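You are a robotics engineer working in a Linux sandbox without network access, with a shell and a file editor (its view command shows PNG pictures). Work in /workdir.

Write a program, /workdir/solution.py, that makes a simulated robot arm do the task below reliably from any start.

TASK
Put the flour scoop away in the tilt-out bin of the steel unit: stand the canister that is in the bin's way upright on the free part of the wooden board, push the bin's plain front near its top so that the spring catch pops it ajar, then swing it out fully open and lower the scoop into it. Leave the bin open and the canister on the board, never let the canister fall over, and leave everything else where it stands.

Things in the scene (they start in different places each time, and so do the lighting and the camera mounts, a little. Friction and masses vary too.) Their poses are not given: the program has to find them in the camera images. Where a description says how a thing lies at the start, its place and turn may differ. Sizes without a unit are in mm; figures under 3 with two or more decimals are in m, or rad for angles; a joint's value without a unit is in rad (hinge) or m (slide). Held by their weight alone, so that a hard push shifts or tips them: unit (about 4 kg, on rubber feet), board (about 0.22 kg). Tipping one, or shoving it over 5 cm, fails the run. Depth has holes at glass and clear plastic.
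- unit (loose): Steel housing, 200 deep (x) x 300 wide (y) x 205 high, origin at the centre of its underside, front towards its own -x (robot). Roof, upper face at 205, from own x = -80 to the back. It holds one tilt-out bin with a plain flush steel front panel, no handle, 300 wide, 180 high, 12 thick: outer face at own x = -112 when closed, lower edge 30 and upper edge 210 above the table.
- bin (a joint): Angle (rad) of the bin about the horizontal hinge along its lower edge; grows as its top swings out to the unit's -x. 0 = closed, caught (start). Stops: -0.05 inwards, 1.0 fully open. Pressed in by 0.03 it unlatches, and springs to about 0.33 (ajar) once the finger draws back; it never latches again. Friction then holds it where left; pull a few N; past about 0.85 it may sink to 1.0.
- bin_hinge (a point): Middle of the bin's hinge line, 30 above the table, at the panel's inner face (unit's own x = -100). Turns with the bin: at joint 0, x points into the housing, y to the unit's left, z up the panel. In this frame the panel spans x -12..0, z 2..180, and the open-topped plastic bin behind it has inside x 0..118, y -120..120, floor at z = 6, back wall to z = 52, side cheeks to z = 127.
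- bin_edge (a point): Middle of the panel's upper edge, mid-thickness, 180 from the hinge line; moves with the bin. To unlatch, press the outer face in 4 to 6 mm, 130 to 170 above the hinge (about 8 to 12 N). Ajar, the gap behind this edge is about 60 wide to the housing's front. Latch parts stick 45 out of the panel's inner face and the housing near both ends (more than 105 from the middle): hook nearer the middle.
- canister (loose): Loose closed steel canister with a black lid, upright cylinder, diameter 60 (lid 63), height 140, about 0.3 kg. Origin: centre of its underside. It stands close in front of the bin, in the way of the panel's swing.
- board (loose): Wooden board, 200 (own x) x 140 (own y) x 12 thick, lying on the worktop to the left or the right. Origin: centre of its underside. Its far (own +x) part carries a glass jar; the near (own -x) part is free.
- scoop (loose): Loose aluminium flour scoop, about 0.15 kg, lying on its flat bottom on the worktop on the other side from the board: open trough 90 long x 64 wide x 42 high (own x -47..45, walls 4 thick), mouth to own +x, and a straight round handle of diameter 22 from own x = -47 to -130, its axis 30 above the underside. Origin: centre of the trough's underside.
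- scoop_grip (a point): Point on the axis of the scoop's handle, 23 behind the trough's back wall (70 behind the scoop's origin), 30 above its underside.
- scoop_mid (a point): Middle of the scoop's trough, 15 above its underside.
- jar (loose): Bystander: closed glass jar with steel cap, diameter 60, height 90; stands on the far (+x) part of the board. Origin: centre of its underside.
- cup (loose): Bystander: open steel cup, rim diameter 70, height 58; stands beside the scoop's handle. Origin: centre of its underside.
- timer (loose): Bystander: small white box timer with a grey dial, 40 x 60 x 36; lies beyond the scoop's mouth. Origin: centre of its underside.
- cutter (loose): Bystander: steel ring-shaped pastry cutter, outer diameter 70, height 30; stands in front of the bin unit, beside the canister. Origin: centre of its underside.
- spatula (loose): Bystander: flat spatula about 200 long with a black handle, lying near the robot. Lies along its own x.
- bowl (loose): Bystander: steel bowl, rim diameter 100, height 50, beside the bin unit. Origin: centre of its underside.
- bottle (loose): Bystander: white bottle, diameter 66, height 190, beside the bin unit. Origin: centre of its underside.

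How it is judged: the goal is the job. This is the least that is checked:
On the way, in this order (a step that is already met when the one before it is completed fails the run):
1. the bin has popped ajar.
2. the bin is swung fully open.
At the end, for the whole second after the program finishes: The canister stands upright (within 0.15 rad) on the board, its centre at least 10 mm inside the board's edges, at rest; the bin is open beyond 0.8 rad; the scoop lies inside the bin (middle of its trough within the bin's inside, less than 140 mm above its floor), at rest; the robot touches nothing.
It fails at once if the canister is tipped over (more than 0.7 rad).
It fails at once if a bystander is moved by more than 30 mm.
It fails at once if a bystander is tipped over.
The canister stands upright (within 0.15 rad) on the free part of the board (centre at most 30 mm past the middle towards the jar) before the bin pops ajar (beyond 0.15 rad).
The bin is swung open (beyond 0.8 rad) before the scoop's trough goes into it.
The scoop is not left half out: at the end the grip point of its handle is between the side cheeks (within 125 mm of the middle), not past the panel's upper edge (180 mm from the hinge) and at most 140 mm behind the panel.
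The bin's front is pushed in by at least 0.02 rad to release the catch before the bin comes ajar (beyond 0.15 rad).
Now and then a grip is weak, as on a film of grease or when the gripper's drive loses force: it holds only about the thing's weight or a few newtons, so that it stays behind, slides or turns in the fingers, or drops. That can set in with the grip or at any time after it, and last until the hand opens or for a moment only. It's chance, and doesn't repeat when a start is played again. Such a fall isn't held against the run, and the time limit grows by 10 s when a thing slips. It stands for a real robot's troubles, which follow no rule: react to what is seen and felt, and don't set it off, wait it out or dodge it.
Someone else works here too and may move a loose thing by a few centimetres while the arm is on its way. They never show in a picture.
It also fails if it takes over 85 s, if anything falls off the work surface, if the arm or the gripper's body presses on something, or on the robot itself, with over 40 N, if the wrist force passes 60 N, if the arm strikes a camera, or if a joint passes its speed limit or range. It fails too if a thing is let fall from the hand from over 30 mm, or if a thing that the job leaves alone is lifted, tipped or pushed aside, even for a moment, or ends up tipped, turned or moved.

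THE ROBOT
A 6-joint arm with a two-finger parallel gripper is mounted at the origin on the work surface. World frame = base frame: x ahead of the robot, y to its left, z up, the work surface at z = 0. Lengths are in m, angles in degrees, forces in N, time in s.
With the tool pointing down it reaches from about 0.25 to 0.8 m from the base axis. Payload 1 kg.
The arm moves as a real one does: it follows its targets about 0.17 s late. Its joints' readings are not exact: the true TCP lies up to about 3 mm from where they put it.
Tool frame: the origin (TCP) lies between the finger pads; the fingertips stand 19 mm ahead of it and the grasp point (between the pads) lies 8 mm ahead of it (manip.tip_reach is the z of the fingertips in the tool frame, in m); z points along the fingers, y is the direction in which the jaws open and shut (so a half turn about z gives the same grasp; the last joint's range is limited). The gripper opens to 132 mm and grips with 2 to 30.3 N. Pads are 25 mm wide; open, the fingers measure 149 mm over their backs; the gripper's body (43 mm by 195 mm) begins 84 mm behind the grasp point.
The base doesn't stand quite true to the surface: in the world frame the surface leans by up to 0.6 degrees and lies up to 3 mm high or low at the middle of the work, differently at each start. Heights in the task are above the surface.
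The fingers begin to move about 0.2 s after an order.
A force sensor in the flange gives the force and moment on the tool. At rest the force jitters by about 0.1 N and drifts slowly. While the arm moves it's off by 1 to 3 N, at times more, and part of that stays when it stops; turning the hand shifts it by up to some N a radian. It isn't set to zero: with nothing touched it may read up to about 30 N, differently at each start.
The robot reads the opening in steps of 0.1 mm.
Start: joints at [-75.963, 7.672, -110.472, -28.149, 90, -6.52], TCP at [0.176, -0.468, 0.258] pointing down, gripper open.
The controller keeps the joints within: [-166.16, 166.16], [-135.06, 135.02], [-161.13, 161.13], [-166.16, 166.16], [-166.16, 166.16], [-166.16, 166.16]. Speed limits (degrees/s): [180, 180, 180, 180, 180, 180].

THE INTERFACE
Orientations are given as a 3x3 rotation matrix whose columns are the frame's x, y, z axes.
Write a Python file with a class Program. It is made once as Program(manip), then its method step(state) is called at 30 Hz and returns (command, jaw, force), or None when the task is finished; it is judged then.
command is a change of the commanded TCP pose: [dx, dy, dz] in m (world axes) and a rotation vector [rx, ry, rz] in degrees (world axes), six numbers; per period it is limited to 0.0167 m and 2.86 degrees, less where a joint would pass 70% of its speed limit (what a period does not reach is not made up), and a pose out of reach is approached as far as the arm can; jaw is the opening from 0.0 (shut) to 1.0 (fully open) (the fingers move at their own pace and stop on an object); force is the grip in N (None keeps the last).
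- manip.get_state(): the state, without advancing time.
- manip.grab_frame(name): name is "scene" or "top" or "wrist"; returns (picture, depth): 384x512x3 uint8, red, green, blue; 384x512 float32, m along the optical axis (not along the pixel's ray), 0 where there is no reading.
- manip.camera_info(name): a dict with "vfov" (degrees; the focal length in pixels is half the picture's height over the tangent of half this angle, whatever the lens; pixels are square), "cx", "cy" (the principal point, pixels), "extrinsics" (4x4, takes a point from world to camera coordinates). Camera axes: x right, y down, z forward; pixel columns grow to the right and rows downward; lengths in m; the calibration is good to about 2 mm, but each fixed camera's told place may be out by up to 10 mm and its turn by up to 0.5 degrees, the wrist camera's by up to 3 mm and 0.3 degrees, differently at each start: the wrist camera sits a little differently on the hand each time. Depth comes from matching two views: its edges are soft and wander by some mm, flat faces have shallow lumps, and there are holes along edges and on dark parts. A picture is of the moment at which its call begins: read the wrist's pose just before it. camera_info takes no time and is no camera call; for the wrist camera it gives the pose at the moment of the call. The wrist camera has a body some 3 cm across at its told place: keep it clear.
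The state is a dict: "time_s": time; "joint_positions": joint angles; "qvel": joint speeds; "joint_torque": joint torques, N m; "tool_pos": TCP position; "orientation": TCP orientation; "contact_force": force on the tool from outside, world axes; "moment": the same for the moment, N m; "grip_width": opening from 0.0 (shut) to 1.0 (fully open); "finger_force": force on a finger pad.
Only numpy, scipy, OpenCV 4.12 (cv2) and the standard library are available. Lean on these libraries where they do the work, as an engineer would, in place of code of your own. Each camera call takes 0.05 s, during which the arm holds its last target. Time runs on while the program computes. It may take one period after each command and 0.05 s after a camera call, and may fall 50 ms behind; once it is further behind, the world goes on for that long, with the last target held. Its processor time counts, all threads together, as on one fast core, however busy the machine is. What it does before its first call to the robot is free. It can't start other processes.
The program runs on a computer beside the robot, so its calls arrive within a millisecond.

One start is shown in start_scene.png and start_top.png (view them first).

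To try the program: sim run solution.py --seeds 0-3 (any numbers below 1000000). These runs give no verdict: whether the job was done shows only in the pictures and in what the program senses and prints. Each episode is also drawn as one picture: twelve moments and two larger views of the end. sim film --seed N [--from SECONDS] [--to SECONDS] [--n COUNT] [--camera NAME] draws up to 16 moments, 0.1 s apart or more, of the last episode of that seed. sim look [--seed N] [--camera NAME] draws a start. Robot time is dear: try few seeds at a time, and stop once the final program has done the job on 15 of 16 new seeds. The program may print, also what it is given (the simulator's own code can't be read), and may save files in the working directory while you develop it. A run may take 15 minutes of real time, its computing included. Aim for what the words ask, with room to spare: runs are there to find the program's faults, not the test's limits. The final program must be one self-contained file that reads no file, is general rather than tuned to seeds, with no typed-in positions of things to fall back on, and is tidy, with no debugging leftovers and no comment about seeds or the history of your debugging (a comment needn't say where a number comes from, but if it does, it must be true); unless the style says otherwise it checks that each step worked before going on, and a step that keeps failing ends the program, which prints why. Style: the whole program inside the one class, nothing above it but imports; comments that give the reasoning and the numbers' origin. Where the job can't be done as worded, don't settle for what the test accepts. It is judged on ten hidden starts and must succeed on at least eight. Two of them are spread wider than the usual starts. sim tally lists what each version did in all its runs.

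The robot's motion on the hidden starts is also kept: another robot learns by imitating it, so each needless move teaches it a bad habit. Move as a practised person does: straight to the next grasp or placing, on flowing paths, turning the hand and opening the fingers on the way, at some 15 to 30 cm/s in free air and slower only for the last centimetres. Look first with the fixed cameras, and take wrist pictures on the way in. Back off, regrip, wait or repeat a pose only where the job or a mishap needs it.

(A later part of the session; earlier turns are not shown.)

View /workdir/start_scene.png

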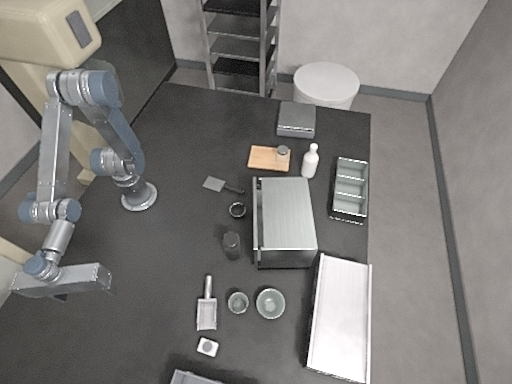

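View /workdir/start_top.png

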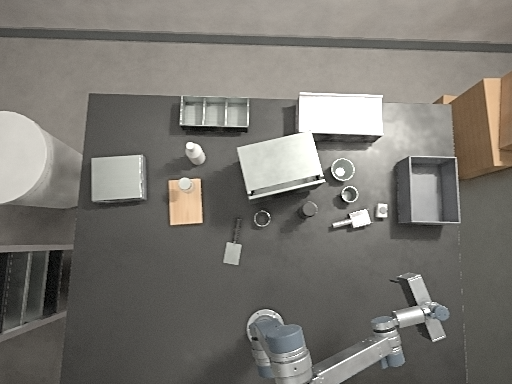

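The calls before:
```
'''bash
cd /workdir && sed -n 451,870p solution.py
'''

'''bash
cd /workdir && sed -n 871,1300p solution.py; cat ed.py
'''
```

```text
    def survey(self):
        """Finds everything from above, coarsely over the whole worktop and then finely."""
        points, colours = self.look_top()
        fine = np.radians(np.arange(-6, 7))

        def need(spot, name):
            if spot is None:
                raise RuntimeError(f"the {name} is not to be seen")
            return spot

        def outline(chosen, name):
            """Centre and direction of the longer side of the largest patch of chosen points."""
            labels = self.patches(need(points[chosen] if chosen.any() else None, name), 2)
            patch = points[chosen][labels == np.bincount(labels).argmax(), :2]
            centre, (a, b), angle = cv2.minAreaRect(patch.astype(np.float32))
            return np.array([*centre, np.radians(angle if a > b else angle + 90)])

        guess = outline(points[:, 2] > 0.19, "unit")
        guess[2] = guess[2] % np.pi - np.pi / 2                   # the front faces the robot
        self.unit = need(self.find_unit(points, guess, 0.05, 1.5 * fine, 0.004), "unit")
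        before_panel = np.r_[self.world([-0.2, 0, 0], self.frame(self.unit))[:2], 0]
        self.canister = need(self.find_canister(points, before_panel, 0.17, 0.004), "canister")
        guess = outline(self.wooden(colours) & (points[:, 2] < 0.03), "board")
        self.board = need(self.find_board(points, colours, guess, 0.05, 2 * fine, 0.004), "board")
        x, y, z = self.local(points, self.frame(self.board)).T
        on_board = (np.abs(x) < 0.105) & (np.abs(y) < 0.075)
        jar = x[on_board & (np.abs(z - 0.102) < 0.015)]
        if len(jar) and np.median(jar) < 0:                       # own +x is the jar's end
            self.board[2] += np.pi
        self.scoop = need(self.search_scoop(points, colours), "scoop")

        # What is left is clutter. Thin rims read low from this far, so low things get 15 mm more.
        in_unit, in_scoop = self.local(points, self.frame(self.unit)), self.local(points, self.scoop)
        known = ((np.abs(in_unit[:, :2]) < [0.13, 0.17]).all(1)
                 | (np.hypot(*(points[:, :2] - self.canister[:2]).T) < 0.05)
                 | on_board & (points[:, 2] < 0.026)
                 | ((np.abs(in_scoop[:, :2] + [0.085, 0]) < [0.057, 0.023]).all(1)
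                    | (np.abs(in_scoop[:, :2]) < [0.06, 0.044]).all(1)) & (points[:, 2] < 0.055))
        self.clutter = points[~known & (points[:, 2] > 0.016)]
        self.clutter[:, 2] += np.where(self.clutter[:, 2] < 0.06, 0.015, 0.005)
        self.unit[3] = self.canister[3] = self.board[3] = 0.0     # heights are better left to the wrist camera
        self.unit_from_top = self.unit[:2].copy()

    def search_scoop(self, points, colours):
        """The frame of the scoop lying anywhere in the top camera's view, or None."""
        middle = np.r_[self.MAP_CORNER + np.array(self.MAP_SHAPE) * self.MAP_CELL / 2, 0]
        spot = self.find_scoop(points, colours, middle, 0.62, np.radians(np.arange(0, 360, 10)), 0.006)
        if spot is not None:
            spot = self.find_scoop(points, colours, spot, 0.02, np.radians(np.arange(-10, 11, 2)), 0.003)
        return None if spot is None else self.frame(np.r_[spot, 0])

    def align_top_camera(self):
        """Takes the top camera's error from where the wrist camera has since seen the unit. More than
        its mounting allows (10 mm and half a degree) means that the unit has been moved instead."""
        error = self.unit[:2] - self.unit_from_top
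        if np.abs(error).max() < 0.025:
            self.top_error = error

    # ------------------------------------------------------------------ planning

    def map_obstacles(self, with_canister):
        """For each layer of height, the plan distance to whatever reaches up to it."""
        step = 0.0035
        across = np.arange(-0.15, 0.1501, step)
        parts = [self.clutter + np.r_[self.top_error, 0],
                 self.world(self.lattice(np.arange(-0.08, 0.1, step), across, [0.205]), self.frame(self.unit)),
                 self.world(self.lattice([-0.1, -0.095, -0.09, -0.085], across[np.abs(across) > 0.105], [0.205]),
                            self.frame(self.unit))]
        panel = self.lattice([-0.012, -0.008, -0.004, 0], across, np.arange(0, 0.1801, step))
        # As the wrist camera shows them: latch parts up to 158, and cheeks only 60 deep above the back wall.
        latches = self.lattice(np.arange(0, 0.046, step), across[np.abs(np.abs(across) - 0.122) < 0.017], [0.146, 0.152, 0.158])
        cheeks = self.lattice(np.arange(0, 0.119, step), [-0.122, 0.122], np.arange(0, 0.128, step))
        cheeks = cheeks[(cheeks[:, 0] < 0.062) | (cheeks[:, 2] < 0.054)]
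        parts.append(self.world(np.vstack([panel, latches, cheeks]), self.bin_frame(self.bin_angle)))
        if with_canister:
            lid = self.lattice(np.arange(-0.032, 0.033, step), np.arange(-0.032, 0.033, step), [0.140])
            parts.append(self.world(lid[np.hypot(lid[:, 0], lid[:, 1]) < 0.032], self.frame(self.canister)))
        points = np.vstack(parts)
        heights = np.zeros(self.MAP_SHAPE)
        np.maximum.at(heights, self.map_cells(points), points[:, 2])
        self.field = self.MAP_CELL * np.dstack([
            cv2.distanceTransform((heights < layer - 0.006).astype(np.uint8), cv2.DIST_L2, 5) for layer in self.LAYERS])

    def map_cells(self, points):
        cells = np.clip((points[..., :2] - self.MAP_CORNER) / self.MAP_CELL, 0, np.array(self.MAP_SHAPE) - 1).astype(int)
        return cells[..., 0], cells[..., 1]

    def distance(self, points):
        above = np.maximum(points[..., 2:] - self.LAYERS, 0).astype(np.float32)
        return np.sqrt((np.minimum(self.field[self.map_cells(points)], 1) ** 2 + above ** 2).min(-1))

    def clearance(self, poses, opening, load=None):
        """Least gap, for each pose, between the obstacles and hand, wrist, forearm and load
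        (points in the tool frame); negative where the arm cannot take the pose with ease."""
        back = opening / 2 + 0.0085
        hand = np.vstack([self.lattice([-0.0125, 0.0125], [-back, back], [0.019, -0.01, -0.04]),
                          self.lattice([-0.022, 0.022], np.linspace(-0.098, 0.098, 9), [-0.072]),
                          self.lattice([-0.022, 0.022], [-0.098, 0.098], [-0.1, -0.13])])
        parts = np.vstack([[0.077, 0.002, -0.137], hand] + ([] if load is None else [load]))    # the camera first
        points = poses[:, None, :3] + parts @ self.axes(poses).transpose(0, 2, 1)
        gaps = self.distance(points)
        gaps[:, 0] -= 0.02
        gaps[:, 1:13] += 0.008 if opening else 1.0     # the fingers are guided by the wrist camera and need less room
        joints, links = self.arm(poses)
        link_gaps = np.minimum(self.distance(links), links[..., 2]) - [0.04, 0.045, 0.04, 0.07, 0.06]
        q = np.degrees(joints)
        easy = ((q[:, 2] < -20) & (q[:, 2] > -155) & (np.abs(q[:, 3]) < 125) & (np.abs(q[:, 4] - 90) < 50)
                & (np.abs(q[:, 5]) < 161) & (points[:, 13:len(hand) + 1, 2].min(1) > self.unit[3] + 0.018))
        return np.where(easy, np.minimum(gaps.min(1), link_gaps.min(1)), -1.0)

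    @staticmethod
    def rounded(corners, rounds=4):
        """Chaikin's corner cutting; the ends and their directions are kept."""
        path = np.array(corners)
        for _ in range(rounds):
            cut = np.stack([0.75 * path[:-1] + 0.25 * path[1:], 0.25 * path[:-1] + 0.75 * path[1:]], 1)
            path = np.vstack([path[0], cut.reshape(-1, 6), path[-1]])
        return path

    def resampled(self, path, spacing):
        along = np.r_[0, np.cumsum(np.linalg.norm(np.diff(path, axis=0) * np.repeat([1, self.TURN_ARM], 3), axis=1))]
        even = np.linspace(0, max(along[-1], 1e-4), max(int(along[-1] / spacing), 2) + 1)
        return np.column_stack([np.interp(even, along, column) for column in path.T]), even

    def route(self, goal, leave, arrive, opening, load=None, flare=0.04):
        """A flowing path that goes straight out by `leave` and comes straight in from `arrive` (offsets
        from its ends, lengthened where they end too close to something), bends over another `flare`,
        and between them arches up or back no more than is needed."""
        def clear_of(pose, offset):
            ends = pose + np.outer([1, 1.4, 1.8, 2.4, 3], np.r_[offset, 0, 0, 0])
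            return ends[np.minimum(self.clearance(ends, opening, load), 0.012).argmax()]

        first, last = clear_of(self.pose, leave), clear_of(goal, arrive)
        out, back_in = (np.r_[flare * v / max(np.linalg.norm(v), 0.025), 0, 0, 0] for v in (leave, arrive))
        back = -self.frame(self.unit)[1][:, 0]
        best = (np.inf, None)
        for rise, retreat in sorted(self.lattice([0, 0.03, 0.06, 0.1, 0.15, 0.2], [0, 0.04, 0.09]), key=sum):
            arch = np.r_[rise * self.UP + retreat * back, 0, 0, 0]
            a, b, steep = first + out, last + back_in, 0.6 * arch * (rise > 0.05)
            curve = self.rounded([first, a + steep, 0.7 * a + 0.3 * b + arch, 0.3 * a + 0.7 * b + arch, b + steep, last])
            poses, along = self.resampled(curve, 0.012)
            gaps = self.clearance(poses, opening, load)
            # 25 mm of room on the way; near the ends, about what the ends themselves have.
            wanted = np.clip(np.minimum(gaps[0] + 0.1 * along, gaps[-1] + 0.1 * along[::-1]) - 0.005, 0.005, 0.025)
            lack = np.maximum(wanted - gaps, 0).sum()
            best = min(best, (20 * lack + rise + retreat, curve), key=lambda candidate: candidate[0])
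            if lack == 0:
                break
        if best[0] > 10:
            raise RuntimeError("there is no free path")
        return np.vstack([self.pose, best[1], goal])

    def cramped(self, goal, opening):
        """Whether the correction to a goal has taken it somewhere with too little room."""
        planned, corrected = self.clearance(np.array([goal, goal + self.shift]), opening)
        return corrected < min(planned, 0.016) - 0.008

    def prices(self, poses, costs, arrive, opening, load=None, room=0.025):
        """The poses' costs plus a charge for lack of room at them or on the way in; over 10 is unusable."""
        before = poses.copy()
        before[:, :3] += arrive
        gaps = np.minimum(self.clearance(poses, opening, load), self.clearance(before, opening, load))
        return costs + 200 * np.clip(room - gaps, 0, 0.05) + 10 * (gaps < 0.004)

    # ------------------------------------------------------------------ moving

    def command(self):
        """The step towards the wanted pose, kept inside the controller's limits (16.7 mm, 2.86 degrees,
        4.2 degrees a joint), because what the controller cuts off would be lost."""
        poses = np.array([self.sent, self.pose])
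        joints, (old, new) = self.arm(poses)[0], self.axes(poses)
        excess = max(1.0, np.linalg.norm(self.pose[:3] - self.sent[:3]) / 0.016,
                     np.degrees(Rotation.from_matrix(new @ old.T).magnitude()) / 2.75,
                     np.degrees(np.abs(joints[1] - joints[0]).max()) / 3.8)
        change = (self.pose - self.sent) / excess
        self.sent = self.sent + change
        return np.r_[change[:3], Rotation.from_matrix(self.axes(self.sent) @ old.T).as_rotvec(degrees=True)]

    def wait(self, seconds):
        end = self.now() + seconds
        while self.now() < end:
            yield

    def push(self, baseline=None):
        """Force on the tool beyond a baseline; by default the reading of about half a second ago,
        since the sensor's zero wanders."""
        if baseline is None:
            baseline = np.median(self.forces[-24:-8] or self.forces, 0)
        return np.mean(self.forces[-2:], 0) - baseline

    def halt(self, coast=0.0):
        """Takes back the motion that the lagging arm has not yet made, but for a share `coast` of it."""
        self.pose = self.pose.copy()
        self.pose[:3] += (1 - coast) * (self.manip.get_state()["tool_pos"] - self.pose[:3])

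    def follow(self, path, watch=None, speed=CRUISE, creep=(0.02, 0.06), entry=0.0):
        """Runs along a path, slowing for bends and to creep[1] m/s for the last creep[0] m.

        watch(left) is called each period with the length left. It may return a string, which ends
        the move and is returned, or set self.shift, a correction that is blended in; the hand does
        not go into the last `entry` m until it is lined up, and backs out of them for a large one.
        An unexpected knock returns "blocked".
        """
        path, along = self.resampled(path, 0.002)
        ds, left = along[1], along[-1] - along
        bend = np.r_[0, np.linalg.norm(np.diff(path[:, :3], 2, axis=0), axis=1) / ds ** 2, 0]
        bend = np.convolve(np.pad(bend, 4), np.ones(9) / 9, "valid")
        top = np.minimum(speed, np.sqrt(1.3 * self.ACCEL / np.maximum(bend, 1e-3)))
        # No spurt between a bend and the nearer end.
        middle = len(top) // 2
        for stretch in (top[middle:], top[middle::-1]):
            stretch[:] = np.minimum(stretch, np.maximum(np.minimum.accumulate(stretch), 0.16))
        top[left <= creep[0]] = np.minimum(top[left <= creep[0]], creep[1])
        top[[0, -1]] = 0.01
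        ramp = 2 * self.ACCEL * along
        squared = np.minimum(np.minimum.accumulate(top ** 2 - ramp) + ramp,
                             np.minimum.accumulate((top ** 2 + ramp)[::-1])[::-1] - ramp)
        times = np.r_[0, np.cumsum(2 * ds / (np.sqrt(squared[1:]) + np.sqrt(squared[:-1])))]
        self.shift, shifted, drift = np.zeros(6), np.zeros(6), np.zeros(6)
        clock, before, pace = 0.0, self.now() - 1 / 30, 1.0
        while True:
            remaining = np.interp(clock, times, left)
            outcome = watch(remaining) if watch else None
            # Backing out of a contact is never a knock.
            if not outcome and clock > 0.4 and np.linalg.norm(self.push()) > 18:
                self.halt()
                outcome = "blocked"
            if outcome:
                return outcome
            # Time lost to a picture is made up, as far as one period's step allows.
            now = self.now()
            dt, before = min(now - before, 0.06), now
            error = self.shift - shifted
            misfit = np.linalg.norm(error * np.repeat([1, 0.1], 3))
            lined_up = misfit < 0.006 + 0.6 * max(remaining - entry, 0) or not entry
            too_deep = remaining < entry - 0.01 and misfit > 0.015 and clock > 0
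            drift += 0.45 * (error * min(6.0, 0.15 / max(misfit, 1e-6)) * (not too_deep) - drift)
            shifted += drift / 30
            pace += 0.35 * ((-1 if too_deep else lined_up) - pace)
            clock = min(clock + pace * dt, times[-1])
            self.pose = np.array([np.interp(clock, times, column) for column in path.T]) + shifted
            yield
            if clock >= times[-1] and misfit < 0.001:
                return None

    def moved_by(self, distance):
        return np.linalg.norm(self.shift * np.repeat([1, 0.1], 3)) > distance

    def due(self, every=0.25):
        return self.now() - self.last_look > every

    def tool(self):
        return self.state["tool_pos"], self.state["orientation"]

    def width(self):
        return self.state["grip_width"] * self.FULL_JAW

    def grip_weak(self):
        """The pads' force falls to a third or less when a thing slides in them."""
        return self.state["finger_force"] < 0.6 * self.GRIP

    def set_jaw(self, opening):
        """Moves the fingers and waits until they have got there or stopped on something."""
        self.opening = opening
        yield from self.wait(0.3)
        for _ in range(45):
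            before = self.width()
            yield
            if abs(self.width() - opening) < 0.004 or abs(self.width() - before) < 0.0003:
                return

    def touch_down(self, band):
        """A watch that stops the hand when its load meets a support within the last `band` m."""
        baseline = []

        def watch(left):
            if left > band:
                return None
            if not baseline:
                baseline.append(np.median(self.forces[-6:], 0))
            if self.push(baseline[0])[2] > 4.0:
                self.halt()
                return "down"
        return watch

    def feel_on(self, down):
        """Goes on sinking, by up to 15 mm, when the planned height has brought no touch."""
        for _ in range(30):
            if down(0):
                return "down"
            self.pose = self.pose - [0, 0, 0.0005, 0, 0, 0]
            yield
        return "no support felt"

    def rise_to_look(self, height):
        """Backs straight out along the fingers and goes on up to at least that height, opening the view."""
        clear = self.pose + np.r_[-0.06 * self.axes(self.pose)[:, 2], 0, 0, 0]
        top = clear.copy()
        top[2] = max(height, clear[2] + 0.015)
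        yield from self.follow(self.rounded([self.pose, clear, top]), creep=(0, 1))
        yield from self.wait(0.1)

    # ------------------------------------------------------------------ the canister

    def canister_grasp(self, yaw, lean):
        """The pads' middle (they run from 35 mm behind the TCP to 19 ahead) on the axis, 85 mm up: just
        above the centre of mass, and as deep as leaves the gripper's body 7 mm clear of the lid."""
        return self.hand_at(self.world([0, 0, 0.085], self.frame(self.canister)), [0, 0, -0.008], yaw, lean)

    def pick_canister(self):
        opening, arrive = self.FULL_JAW, 0.09 * self.UP
        self.map_obstacles(with_canister=False)
        options = self.lattice(np.radians([0, -12, 12, -25, 25]), self.LEAN + np.radians([0, 7, 14, -6, -12]))
        poses = np.array([self.canister_grasp(self.unit[2] + turn, lean) for turn, lean in options])
        goal = poses[self.prices(poses, np.abs(options - options[0]).sum(1), arrive, opening, room=0.015).argmin()]
        path = self.route(goal, np.zeros(3), arrive, opening)
        self.opening, sightings = opening, []

        def watch(left):
            if 0.04 < left < 0.23 and self.due(0.2):
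                points, _, _ = self.look_wrist()
                self.track_unit(points)
                spot = self.find_canister(points, self.canister, 0.08, 0.002, self.canister[3])
                sightings.append(spot is not None)
                if spot is not None:
                    self.canister = spot
                    self.shift[:3] = self.canister_grasp(goal[3], goal[5])[:3] - goal[:3]
                    if left > 0.1 and self.moved_by(0.02) and self.cramped(goal, opening):
                        return "moved"
            if left < 0.1 and sightings and not any(sightings[-2:]):
                return "not seen"

        outcome = yield from self.follow(path, watch, entry=0.09)
        if outcome:
            return outcome
        return (yield from self.grip_canister())

    def grip_canister(self):
        yield from self.set_jaw(0.0)
        self.foot, self.axis = self.local(self.frame(self.canister)[0], self.tool()), self.tool()[1][2]
        return None if 0.055 < self.width() < 0.068 else "missed"

    def measure_canister(self, points, tool):
        """Updates the held canister's foot and axis (in the tool frame) from its lid; returns how far it has slid."""
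        rel = self.local(points, tool) - self.foot
        along = rel @ self.axis
        lid = (np.linalg.norm(rel - np.outer(along, self.axis), axis=1) < 0.022) & (along > 0.05)
        if lid.sum() < 100:
            return 0.0
        slid = 0.140 - np.median(along[lid])
        if slid > 0.004:
            self.foot = self.foot - slid * self.axis
        normal = np.linalg.eigh(np.cov(rel[lid & (np.abs(along - 0.140 + slid) < 0.01)].T))[1][:, 0]
        swing = np.cross(self.axis, normal * np.sign(normal @ self.axis))[1]     # only about the jaws' axis
        if abs(swing) > 0.06:
            turn = self.about("y", np.arcsin(swing))
            self.foot, self.axis = turn @ self.foot, turn @ self.axis
        return slid

    def put_canister(self):
        lean, sink = self.pose[5], np.array([0, 0, 0.004, 0, 0, 0])    # aim a little low and stop on touch
        # Its outline; the lowest 12 mm are left out as the map already adds 15 mm to low things.
        turn, height = self.lattice(np.arange(8) * np.pi / 4, [0.012, 0.07]).T
        body = np.c_[0.03 * np.cos(turn), 0.03 * np.sin(turn), height] @ self.tool()[1]
        self.map_obstacles(with_canister=False)

        def goal_for(x, y, yaw):
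            return self.hand_at(self.world([x, y, 0.012], self.frame(self.board)), self.foot, yaw, lean) - sink

        def best_place():
            """The middle of the free half if there is room there for the hand and for the panel's swing;
            the hand turns no more than it must."""
            options = self.lattice([-0.045, -0.055], [0, -0.015, 0.015, -0.03, 0.03],
                                   self.pose[3] + np.radians([0, -25, 25, -50, 50, -80, 80]))
            at = self.local(self.world(options * [1, 1, 0], self.frame(self.board)), self.frame(self.unit))
            out_of_swing = np.maximum(np.abs(at[:, 1]) - 0.150, -0.260 - at[:, 0]) - 0.032
            costs = np.abs(options - options[0]) @ [20, 20, 1] + 200 * np.maximum(0.025 - out_of_swing, 0)
            poses = np.array([goal_for(*option) for option in options])
            return options[self.prices(poses, costs, 0.07 * self.UP, 0.085).argmin()]

        def watch(left):
            if self.grip_weak():
                return "slipping"
            risen = self.state["tool_pos"][2] - start[2]
            if left > 0.025 and (self.due(0.3 if left < 0.22 else 0.5) or risen > 0.012 and self.last_look < began):
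                points, colours, tool = self.look_wrist()
                if self.measure_canister(points, tool) > 0.008:
                    return "slipping"
                spot = self.find_board(points, colours, self.board, 0.07, np.radians([0, -3, 3, -7, 7, -12, 12]), 0.004)
                if spot is not None:
                    self.board = spot
                self.shift = goal_for(*place) - goal
                if left > 0.05 and self.moved_by(0.02) and self.cramped(goal, 0.085):
                    return "moved"
            return down(left)

        # Carried just above the 30 mm cutter: should it slide, it is still between the fingers when it lands.
        leave, gripped_foot = 0.04 * self.UP, self.foot
        for tries_left in range(self.TRIES, 0, -1):
            place, down, start, began = best_place(), self.touch_down(0.012), self.pose.copy(), self.now()
            goal = goal_for(*place)
            self.last_look = began - 0.01
            path = self.route(goal, leave, 0.028 * self.UP, 0.06, self.foot + body, flare=0.018)
            outcome = yield from self.follow(path, watch, speed=0.24, creep=(0.012, 0.02), entry=0.025)
            leave = np.zeros(3)
            if outcome is None:
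                yield from self.feel_on(down)
            if outcome in (None, "down"):
                break
            if outcome == "moved" and tries_left > 1:
                continue
            self.say(f"canister: {outcome}")
            self.halt(coast=0.4 * (outcome == "slipping"))
            yield from self.wait(0.3)
            points, _, tool = self.look_wrist()
            self.measure_canister(points, tool)
            if self.width() < 0.045:
                outcome = "dropped"
                break
            # If the grip holds again, go on where it has hardly slid or has nothing to stand on.
```

```text
            hardly = tries_left == self.TRIES and np.linalg.norm(self.foot - gripped_foot) < 0.006
            if self.grip_weak() or tries_left == 1 or not hardly and self.ground_under(self.world(self.foot, tool))[1]:
                yield from self.lower_canister()
                break
            leave = max(self.canister[3] + 0.04 - self.world(self.foot, tool)[2], 0) * self.UP
        self.canister = np.insert(self.world(self.foot, self.tool()), 2, 0)
        if outcome == "dropped":
            return outcome
        yield from self.set_jaw(0.085)
        return None if self.on_free_part(0.025) else "set down on the way"

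    def ground_under(self, foot):
        """The height of the worktop or board there, and whether the canister can stand on it:
        clear of other things and not astride the board's edge."""
        beyond_edge = (np.abs(self.local(foot, self.frame(self.board))[:2]) - [0.100, 0.070]).max()
        ground = self.board[3] + 0.012 if beyond_edge < 0 else self.canister[3]
        at_start = np.linalg.norm(foot[:2] - self.canister[:2]) < 0.01
        return ground, at_start or not -0.02 < beyond_edge < 0.033 and self.distance(np.r_[foot[:2], 0]) > 0.035

    def lower_canister(self):
        """Stands the held canister down close by, righting it about its foot if it has swung. If it is over
        something, it is first eased off along the jaws' axis, in which even slippery pads can push it."""
        foot = self.world(self.foot, self.tool())
        ground, safe = self.ground_under(foot)
        if not safe and foot[2] > ground + 0.006:
            for offset in sorted(np.arange(-0.12, 0.121, 0.01), key=abs):
                aside = np.r_[offset * self.tool()[1][:2, 1], 0]
                goal = self.pose + np.r_[aside, 0, 0, 0]
                if self.ground_under(foot + aside)[1] and self.clearance(goal[None], 0.085)[0] > 0.01:
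                    yield from self.follow(np.array([self.pose, goal]), speed=0.1)
                    yield from self.wait(0.2)
                    points, _, tool = self.look_wrist()
                    self.measure_canister(points, tool)
                    break
        origin, axes = self.tool()
        foot = self.world(self.foot, (origin, axes))
        right = Rotation.align_vectors([self.UP], [axes @ self.axis])[0].as_matrix()
        stand = np.r_[foot[:2], min(foot[2], self.ground_under(foot)[0]) - 0.002]
        goal = self.pose_of(stand + right @ (origin - foot), right @ axes)
        yield from self.follow(np.array([self.pose, goal]), self.touch_down(0.015), speed=0.1, creep=(0.012, 0.025))
        yield from self.wait(0.15)

    def regrip_canister(self):
        """Takes a new grip on the canister that stands between the open fingers."""
        spot = self.find_canister(self.look_wrist()[0], self.canister, 0.03, 0.002, self.canister[3])
        if spot is None:
            return "not seen"
        self.canister = spot
        path = np.array([self.pose, self.canister_grasp(self.pose[3], np.clip(self.pose[5], 0, 2 * self.LEAN))])
        return (yield from self.follow(path, speed=0.15)) or (yield from self.grip_canister())

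    def on_free_part(self, margin):
        """Whether the canister's centre is that far inside the board's edges, and short of its middle."""
        x, y, _ = self.local(self.frame(self.canister)[0], self.frame(self.board))
        return -0.100 + margin < x < 0.0 and abs(y) < 0.070 - margin

    def move_canister(self):
        board_from_top, take = self.board, self.pick_canister
        for _ in range(self.TRIES + 1):
            outcome = yield from take()
            if not outcome:
                self.align_top_camera()
                if self.board is board_from_top:
                    self.board = board_from_top + np.r_[self.top_error, 0, self.canister[3]]
                outcome = yield from self.put_canister()
            if not outcome:
                self.say("the canister is on the board")
                return
            self.say(f"canister: {outcome}")
            take = self.regrip_canister if outcome == "set down on the way" else self.pick_canister
            if outcome not in ("moved", "set down on the way"):
                yield from self.refind_canister()
        raise RuntimeError("the canister could not be moved to the board")

    def canister_stands(self, camera):
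        """Whether that camera shows the canister upright and well inside the board's free part."""
        points = self.look_wrist()[0] if camera == "wrist" else self.look_top()[0] + np.r_[self.top_error, self.board[3]]
        spot = self.find_canister(points, self.canister, 0.06, 0.003, self.canister[3])
        if spot is None:
            return False
        self.canister = spot
        return self.on_free_part(0.012)

    def refind_canister(self):
        """Lets go, rises clear and finds the canister again."""
        yield from self.set_jaw(self.FULL_JAW)
        yield from self.rise_to_look(0.25)
        spot = self.find_canister(self.look_wrist()[0], self.canister, 0.2, 0.003, 0.006)
        if spot is None:
            spot = self.find_canister(self.look_top()[0] + np.r_[self.top_error, 0], self.canister, 0.25, 0.004, 0.006)
        if spot is None:
            raise RuntimeError("the canister is not to be seen standing")
        self.canister = spot

    # ------------------------------------------------------------------ the bin

    def finger_on_panel(self, angle, radius, off, side, lean=LEAN):
        """The shut fingers' leading corner at `radius` up the panel and `off` behind its inner face;
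        side is +1 for the corner that pushes and -1 for the one that pulls."""
        point = self.world([off, 0, radius], self.bin_frame(angle))
        return self.hand_at(point, [side * 0.0125, 0, self.manip.tip_reach], self.unit[2], lean)

    def pop_bin(self, leave, depth):
        """Presses the panel 155 mm above the hinge, `depth` beyond first touch."""
        beyond = 0.012                                                 # how far past the seen face to feel for it

        def goal_now():
            return self.finger_on_panel(0.0, 0.155, -0.012 + beyond, +1)

        def inward():
            return self.frame(self.unit)[1][:, 0]

        self.map_obstacles(with_canister=True)
        goal, start, baseline = goal_now(), self.pose.copy(), None
        unchecked = ["wrist", "top"] if leave[2] > 0 else []
        path = self.route(goal, leave, -(beyond + 0.04) * inward(), 0.06)

        def watch(left):
            nonlocal baseline
            if self.state["tool_pos"][2] > start[2] + 0.8 * leave[2] or left < 0.1:
                self.opening = 0.0
                # The canister is checked in passing: from just above it, or else once the arm has moved on.
                if unchecked and (unchecked[0] == "wrist" or left < 0.1):
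                    if self.canister_stands(unchecked.pop(0)):
                        unchecked.clear()
                    elif not unchecked:
                        raise RuntimeError("the canister is not standing on the board")
            if beyond + 0.03 < left < 0.22 and self.due(0.35):
                self.track_unit(self.look_wrist()[0])
                self.shift = goal_now() - goal
            if left > beyond + 0.002:
                baseline = np.median(self.forces[-6:], 0)
            elif (baseline - self.state["contact_force"]) @ inward() > 4.0:     # the catch's spring is preloaded
                return "touch"

        outcome = yield from self.follow(path, watch, creep=(beyond + 0.007, 0.02), entry=beyond + 0.01)
        if outcome != "touch":
            return outcome or "not felt"
        touch = self.state["tool_pos"] @ inward()
        for _ in range(30):
            load = -self.push(baseline) @ inward()
            # The unit would tip at about 20 N this high up.
            if load > 15 or self.state["tool_pos"] @ inward() > touch + depth:
                break
            to_go = touch + depth + 0.0012 - self.pose[:3] @ inward()           # the arm gives about 1 mm
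            self.pose = self.pose + np.r_[inward() * np.clip(to_go, -0.002, 0.02 / 30), 0, 0, 0]
            yield
        return None

    def pull_bin(self, lead_in):
        """Goes by the lead-in poses and over the panel's edge, dips behind the panel and draws it along
        its arc to the stop. Breaks off if the panel turns out not to be at the angle expected."""
        radius, expected, looked = 0.158, self.bin_angle, False
        over, dip = (self.finger_on_panel(expected, r, 0.018, -1) for r in (0.21, radius - 0.004))
        rise = np.r_[(lead_in or [self.pose])[-1][:2], over[2] + 0.006, over[3:]]
        # With the unit near the base the hand straightens as it pulls, lest the elbow fold too far.
        for lean in self.LEAN - np.radians([0, 10, 20, 30]):
            arc = [self.finger_on_panel(angle, radius, 0.0, -1, now)
                   for angle, now in np.linspace([expected + 0.1, self.LEAN], [0.995, lean], 6)]
            if np.degrees(self.arm(np.array(arc))[0][:, 2].min()) > -147:
                break
        baseline = None

        def watch(left):
            nonlocal looked, baseline
            if not looked and self.state["tool_pos"][2] > over[2] - 0.02:
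                looked, baseline = True, np.median(self.forces[-6:], 0)
                angle = self.measure_bin(self.look_wrist()[0])
                self.bin_angle = expected if angle is None else angle
                if abs(self.bin_angle - expected) > 0.06:
                    return "elsewhere"
            if looked and np.linalg.norm(self.push(baseline)) > (9 if left < 0.012 else 15):
                self.halt()
                return "stop"

        path = self.rounded([self.pose] + lead_in + [rise, over, dip] + arc)
        if (yield from self.follow(path, watch, speed=0.15, creep=(0.01, 0.03))) != "elsewhere":
            yield from self.wait(0.1)
            angle = self.measure_bin(self.look_wrist()[0])
            self.bin_angle = self.bin_angle if angle is None else angle

    def open_bin(self):
        # 0.03 rad at this height is 4.7 mm, the stop 7.8 mm, and the arm gives about 1 mm.
        leave, depth = 0.085 * self.UP, 0.0057
        for _ in range(self.TRIES + 1):
            lead_in = []
            if self.bin_angle < 0.15:
                self.bin_angle = 0.0
                outcome = yield from self.pop_bin(leave, depth)
                if outcome:
                    self.say(f"bin: press {outcome}")
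                back = -self.frame(self.unit)[1][:, 0]
                leave, depth = 0.03 * back, depth + 0.0007
                # Drawing back lets the panel spring ajar, its edge some 60 mm out.
                self.bin_angle, lead_in = 0.33, [self.pose + np.r_[0.075 * back, 0, 0, 0]]
            yield from self.pull_bin(lead_in)
            self.say(f"the bin stands at {self.bin_angle:.2f} rad")
            if self.bin_angle > 0.93:
                self.bin_angle = 1.0
                return
        raise RuntimeError("the bin does not open")

    # ------------------------------------------------------------------ the scoop

    def scoop_grasps(self, options):
        """Hand poses across the handle for rows of (flip, roll, lean, along): `along` behind the scoop's
        origin, leaning back over the handle and rolled about it; flip puts the camera on the handle's side."""
        flip, roll, lean, along = options.T
        axes = self.level_axes(self.scoop[1][:, 0]) @ self.about("XYZ", np.c_[roll, -lean, np.pi * flip]) @ self.DOWN
        grip = self.world(np.c_[-along, 0 * along, 0 * along + 0.030], self.scoop)
        # The fingertips reach 13 mm past the handle's axis, or as far as keeps their corners 7 mm off the table.
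        room = grip[:, 2] - self.world(self.SCOOP_HULL, self.scoop)[:, 2].min() - 0.007
        corner = np.abs(axes[:, 2, :2]) @ [0.0125, self.SCOOP_OPENING / 2 + 0.0085]
        past = np.minimum((room - corner) / -axes[:, 2, 2], 0.013)
        return self.pose_of(grip - (self.manip.tip_reach - past)[:, None] * axes[:, :, 2], axes), past

    def scoop_in_hand(self, pose):
        """The scoop's frame in the tool's, were it gripped from this pose."""
        axes = self.axes(pose)
        return self.local(self.scoop[0], (pose[:3], axes)), axes.T @ self.scoop[1]

    def plan_laying(self, held, start):
        """Where the hand lays the held scoop, and the price of it: flat on the open panel, mouth down by the
        bin's floor, skewed or off the middle if that suits the arm. A scoop that has swung down in the
        fingers is stood on its mouth instead, with the hand leaning much as it does now."""
        bin_ = self.bin_frame(self.bin_angle)
        skews = np.radians([0, -15, 15, -30, 30, -45, 45])
        # A scoop that has fallen on its side or back is laid in the same way up.
        up = self.scoop[1][2]
        lying = self.about("x", np.round(np.arctan2(up[1], up[2]) / (np.pi / 2)) * np.pi / 2)
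        flat = bin_[1] @ self.about("y", np.pi / 2) @ self.about("z", skews) @ lying @ held[1].T
        skew, flip, lean = self.lattice(skews[:5], [0, np.pi], np.radians([0, -15, 15, -30, 30])).T
        stood = self.axes(np.c_[np.zeros((len(skew), 3)), self.unit[2] + flip + skew, 0 * skew, start[5] + lean])
        axes = np.tile(np.concatenate([flat, stood]), (3, 1, 1))
        side = np.repeat([0, -0.025, 0.025], len(axes) // 3)
        costs = np.tile(np.r_[np.abs(skews), 1 + np.abs(skew) + 2 * np.abs(lean)], 3) + 8 * np.abs(side)

        # It touches the panel and stops 7 mm short of the floor, which is 6 up the panel;
        # stood on its mouth it keeps further off, to clear the roof.
        in_bin = bin_[1].T @ axes @ held[1]
        steep = -in_bin[:, 0, 0]
        hull = self.SCOOP_HULL @ in_bin.transpose(0, 2, 1)
        origin = np.c_[-hull[..., 0].min(1), side - (in_bin @ [-0.03, 0, 0.02])[:, 1], 0.013 + 0.03 * steep - hull[..., 2].min(1)]
        poses = self.pose_of(self.world(origin, bin_) - axes @ held[0], axes)
        costs += (0.4 * np.abs(poses[:, 3] - start[3]) + 2 * np.maximum(np.arccos(-axes[:, 2, 2]) - 0.35, 0) + steep
                  + 10 * ((steep < -0.05) | (in_bin[:, 2, 0] > -0.3)))
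        prices = self.prices(poses, costs, self.way_in(), 0, room=0.02)
        return poses[prices.argmin()], prices.min()

    def way_in(self):
        """The last straight stretch into the open bin, about halfway between its panel and its floor."""
        return 0.06 * self.bin_frame(self.bin_angle)[1] @ [0.75, 0, 0.66]

    def plan_scoop(self):
        """The grasp that has room at both ends of the carry and turns the hand least. A lean near the
        open panel's 33 degree slope lets the hand lay the scoop down standing upright. The best place is
        near the trough, for its weight, but far enough back for leaning fingertips to miss its wall."""
        options = self.lattice([0, 1], np.radians([0, -11, 11, -21, 21, -30, 30, -38, 38]),
                               np.radians([26, 17, 7, -5, 36]), [0.073, 0.092, 0.11])
        poses, past = self.scoop_grasps(options)
        costs = (0.4 * np.abs(poses[:, 3] - self.pose[3]) + np.abs(options - options[0]) @ [0, 2.5, 2, 25]
                 + 300 * np.maximum(0.006 - past, 0) + 10 * (past < 0.001))
        arrive = -0.06 * self.axes(poses)[:, :, 2]
        prices = self.prices(poses, costs, arrive, self.SCOOP_OPENING, room=0.018)
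        best = (np.inf, 0)
        for index in np.argsort(prices)[:8]:
            if prices[index] < best[0] - 0.3:
                best = min(best, (prices[index] + self.plan_laying(self.scoop_in_hand(poses[index]), poses[index])[1], index))
        if best[0] > 12:
            raise RuntimeError("there is no room to grasp the scoop")
        return options[best[1]], poses[best[1]], arrive[best[1]]

    def track_scoop(self, points, colours):
        """The lying scoop's frame from a wrist picture, or None."""
        origin, axes = self.scoop
        if axes[2, 2] < 0.98 or origin[2] > 0.02:                      # not flat on the worktop
            return self.settle_scoop(points, self.scoop, self.ALL_WAYS)
        guess = np.r_[origin[:2], np.arctan2(axes[1, 0], axes[0, 0])]
        spot = self.find_scoop(points, colours, guess, 0.07, np.radians([0, -5, 5, -10, 10, -16, 16, -23, 23]), 0.003)
        if spot is None:
            return None
        floor = np.median(points[np.abs(points[:, 2]) < 0.012, 2])
        return self.settle_scoop(points, self.frame(np.r_[spot, floor]), [2, 3, 4, 5])

    def pick_scoop(self, leave):
        opening = self.SCOOP_OPENING
        option, goal, arrive = self.plan_scoop()
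        path = self.route(goal, leave, arrive, opening)
        sightings, start = [], self.now()

        def watch(left):
            if self.now() > start + 0.4:
                self.opening = opening
            if 0.025 < left < 0.19 and self.due(0.2):
                found = self.track_scoop(*self.look_wrist()[:2])
                sightings.append(found is not None)
                if found is not None:
                    self.scoop = found
                    self.shift = self.scoop_grasps(option[None])[0][0] - goal
                    if left > 0.05 and self.moved_by(0.01) and self.cramped(goal, opening):
                        return "moved"
            if left < 0.045 and sightings and not any(sightings[-2:]):
                return "not seen"

        outcome = yield from self.follow(path, watch, entry=0.04)
        if outcome:
            return outcome
        self.held = self.scoop_in_hand(self.pose)
        yield from self.set_jaw(0.0)
        return None if 0.017 < self.width() < 0.028 else "missed"

    def measure_held(self, points, tool):
        """The scoop's frame in the tool's, or None if too little of it shows. In a weak grip it swings
        about the jaws' axis, rolls about its handle and slides."""
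        near = self.local(points, tool)
        chosen = (np.linalg.norm(near, axis=1) < 0.17) & (np.abs(near[:, 1]) < 0.045) & (points[:, 2] > 0.016)
        near = near[chosen][self.distance(points[chosen]) > 0.015]
        if len(near) < 150:
            return None
        near, pivot, on_handle = near[::len(near) // 120], np.array([0, 0, 0.006]), np.array([0, 0, 0.030])
        held, share = self.fit_scoop(near, self.held, pivot, [1, 3, 5])
        if share > 0.8:
            return held
        swing, roll = self.lattice(np.radians(np.arange(-120, 121, 12)), np.radians([0, -30, 30, -60, 60])).T
        swings = self.about("y", swing)
        axes = swings @ self.held[1] @ self.about("x", roll)
        origins = pivot + swings @ (self.world(on_handle, self.held) - pivot) - axes @ on_handle
        best = np.minimum(self.scoop_distance((near - origins[:, None]) @ axes), 0.015).sum(1).argmin()
        other, other_share = self.fit_scoop(near, (origins[best], axes[best]), pivot, [0, 1, 2, 3, 5])
        if other_share > share + 0.15:
            held, share = other, other_share
        return held if share > 0.55 else None

    def put_scoop(self):
        gripped, leave, wary_until = self.pose.copy(), 0.04 * self.UP, self.now() + 0.7

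        def watch(left):
            nonlocal wary_until
            if self.width() < 0.012:
                return "dropped"
            if self.grip_weak():
                wary_until = self.now() + 0.4
            # Pictures come thick at lift-off, when the grip feels weak, and before going into the bin.
            every = 0.2 if self.now() < wary_until else 0.35 if left < 0.15 else 0.8
            if left > 0.03 and self.state["tool_pos"][2] > gripped[2] + 0.015 and self.due(every):
                points, _, tool = self.look_wrist()
                held = self.measure_held(points, tool)
                if held is not None and np.linalg.norm(self.world(self.SCOOP_HULL, held) - load, axis=1).max() > 0.015:
                    self.held = held
                    return "turned"
                if held is not None:
                    self.shift[:3] = self.axes(goal) @ (load - self.world(self.SCOOP_HULL, held)).mean(0)
                if self.track_open_bin(points[np.linalg.norm(points - self.world(load.mean(0), tool), axis=1) > 0.1]):
                    return "moved"
            return down(left)

        for _ in range(3 * self.TRIES):
            goal = self.plan_laying(self.held, self.pose)[0]
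            goal[:3] -= 0.004 * self.bin_frame(self.bin_angle)[1][:, 0]    # aim a little low and stop on touch
            load, down = self.world(self.SCOOP_HULL, self.held), self.touch_down(0.014)
            outcome = yield from self.follow(self.route(goal, leave, self.way_in(), 0, load), watch, creep=(0.014, 0.025))
            leave = 0.01 * self.UP
            if outcome == "moved":
                self.say("the unit has been moved")
                self.map_obstacles(with_canister=True)
                continue
            if outcome != "turned":
                break
            self.say("scoop: it has turned in the fingers")
            lowest = self.world(self.world(self.SCOOP_HULL, self.held), self.tool())[:, 2].min()
            if lowest < gripped[2] - 0.01 and np.linalg.norm(self.state["tool_pos"][:2] - gripped[:2]) < 0.04:
                # Its mouth has not left the worktop: put it back rather than drag it among the other things.
                above = np.r_[gripped[:2], self.state["tool_pos"][2], gripped[3:]]
                down = self.touch_down(0.02)
                yield from self.follow(self.rounded([self.pose, above, gripped + [0, 0, 0.003, 0, 0, 0]]),
                                       lambda left: "dropped" if self.width() < 0.012 else down(left), 0.12, (0.02, 0.03))
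                return "slipped"
            yield from self.wait(0.3)                                  # let it finish its swing
            points, _, tool = self.look_wrist()
            self.held = self.measure_held(points, tool) or self.held
            if self.width() < 0.012:
                return "dropped"
        if outcome not in (None, "down"):
            return outcome
        if outcome is None:
            yield from self.feel_on(down)                              # a weak grip may pass on no touch at all
        yield from self.lay_flat()
        return None

    def lay_flat(self):
        """If the scoop stands on its mouth, lowers its handle to the panel, letting it turn in a light
        grip while its mouth slides down to the floor."""
        bin_, tool = self.bin_frame(self.bin_angle), self.tool()
        hull = self.local(self.world(self.world(self.SCOOP_HULL[self.SCOOP_HULL[:, 0] > 0], self.held), tool), bin_)
        mouth, hand = hull[hull[:, 0].argmin()], self.local(tool[0], bin_)
        steep = np.arcsin(-(tool[1] @ self.held[1][:, 0]) @ bin_[1][:, 0])
        if steep < 0.2:
            return
        self.force, self.held = 5.0, None
        share = np.linspace(0, 1, 8)
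        arc = mouth + self.about("y", -share * (steep - 0.1)) @ (hand - mouth)
        arc[:, 2] -= share ** 2 * max(mouth[2] - 0.03, 0)
        path = np.tile(self.pose, (len(share), 1))
        path[:, :3] += self.world(arc, bin_) - tool[0]
        baseline = np.median(self.forces[-30:], 0)

        def watch(left):
            if left < 0.7 * np.linalg.norm(arc[-1] - arc[0]) and np.linalg.norm(self.push(baseline)) > 7:
                self.halt()
                return "jammed"

        yield from self.follow(path, watch, speed=0.08)

    def stowed(self):
        """The trough's middle is within the bin's inside, and the grip short of the panel's upper edge."""
        middle, grip = self.local(self.world([[0, 0, 0.015], [-0.07, 0, 0.03]], self.scoop), self.bin_frame(self.bin_angle))
        return 0 < middle[0] < 0.11 and 0 < middle[2] < 0.13 and max(abs(middle[1]), abs(grip[1])) < 0.115 \
            and grip[0] < 0.13 and grip[2] < 0.17

    def refind_scoop(self):
        """Lets go and finds the scoop: where the hand left it, or wherever it has fallen. The hand rises
        only as far as it takes to see it."""
        expected = None
        if self.held and self.opening == 0 and self.width() > 0.012:
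            origin, axes = self.tool()
            expected = self.world(self.held[0], (origin, axes)), axes @ self.held[1]
        yield from self.set_jaw(self.SCOOP_OPENING)
        self.force = self.GRIP
        for height in (0.0, 0.24, 0.34):
            if height or expected or self.pose[2] < 0.07:
import re
def sub(a,b,n=1):
    s=open('/workdir/solution.py').read(); assert s.count(a)>=1,a
    assert n==0 or s.count(a)==n,(s.count(a),a); open('/workdir/solution.py','w').write(s.replace(a,b))
def method(name,text):
    s=open('/workdir/solution.py').read()
    m=re.search(r'^    def '+name+r'\(.*?(?=^    def |^    @static|^    # ----|\Z)',s,re.S|re.M); assert m,name
    open('/workdir/solution.py','w').write(s[:m.start()]+text.strip('\n')+('\n\n' if m.end()<len(s) else '\n')*bool(text)+s[m.end():])
```

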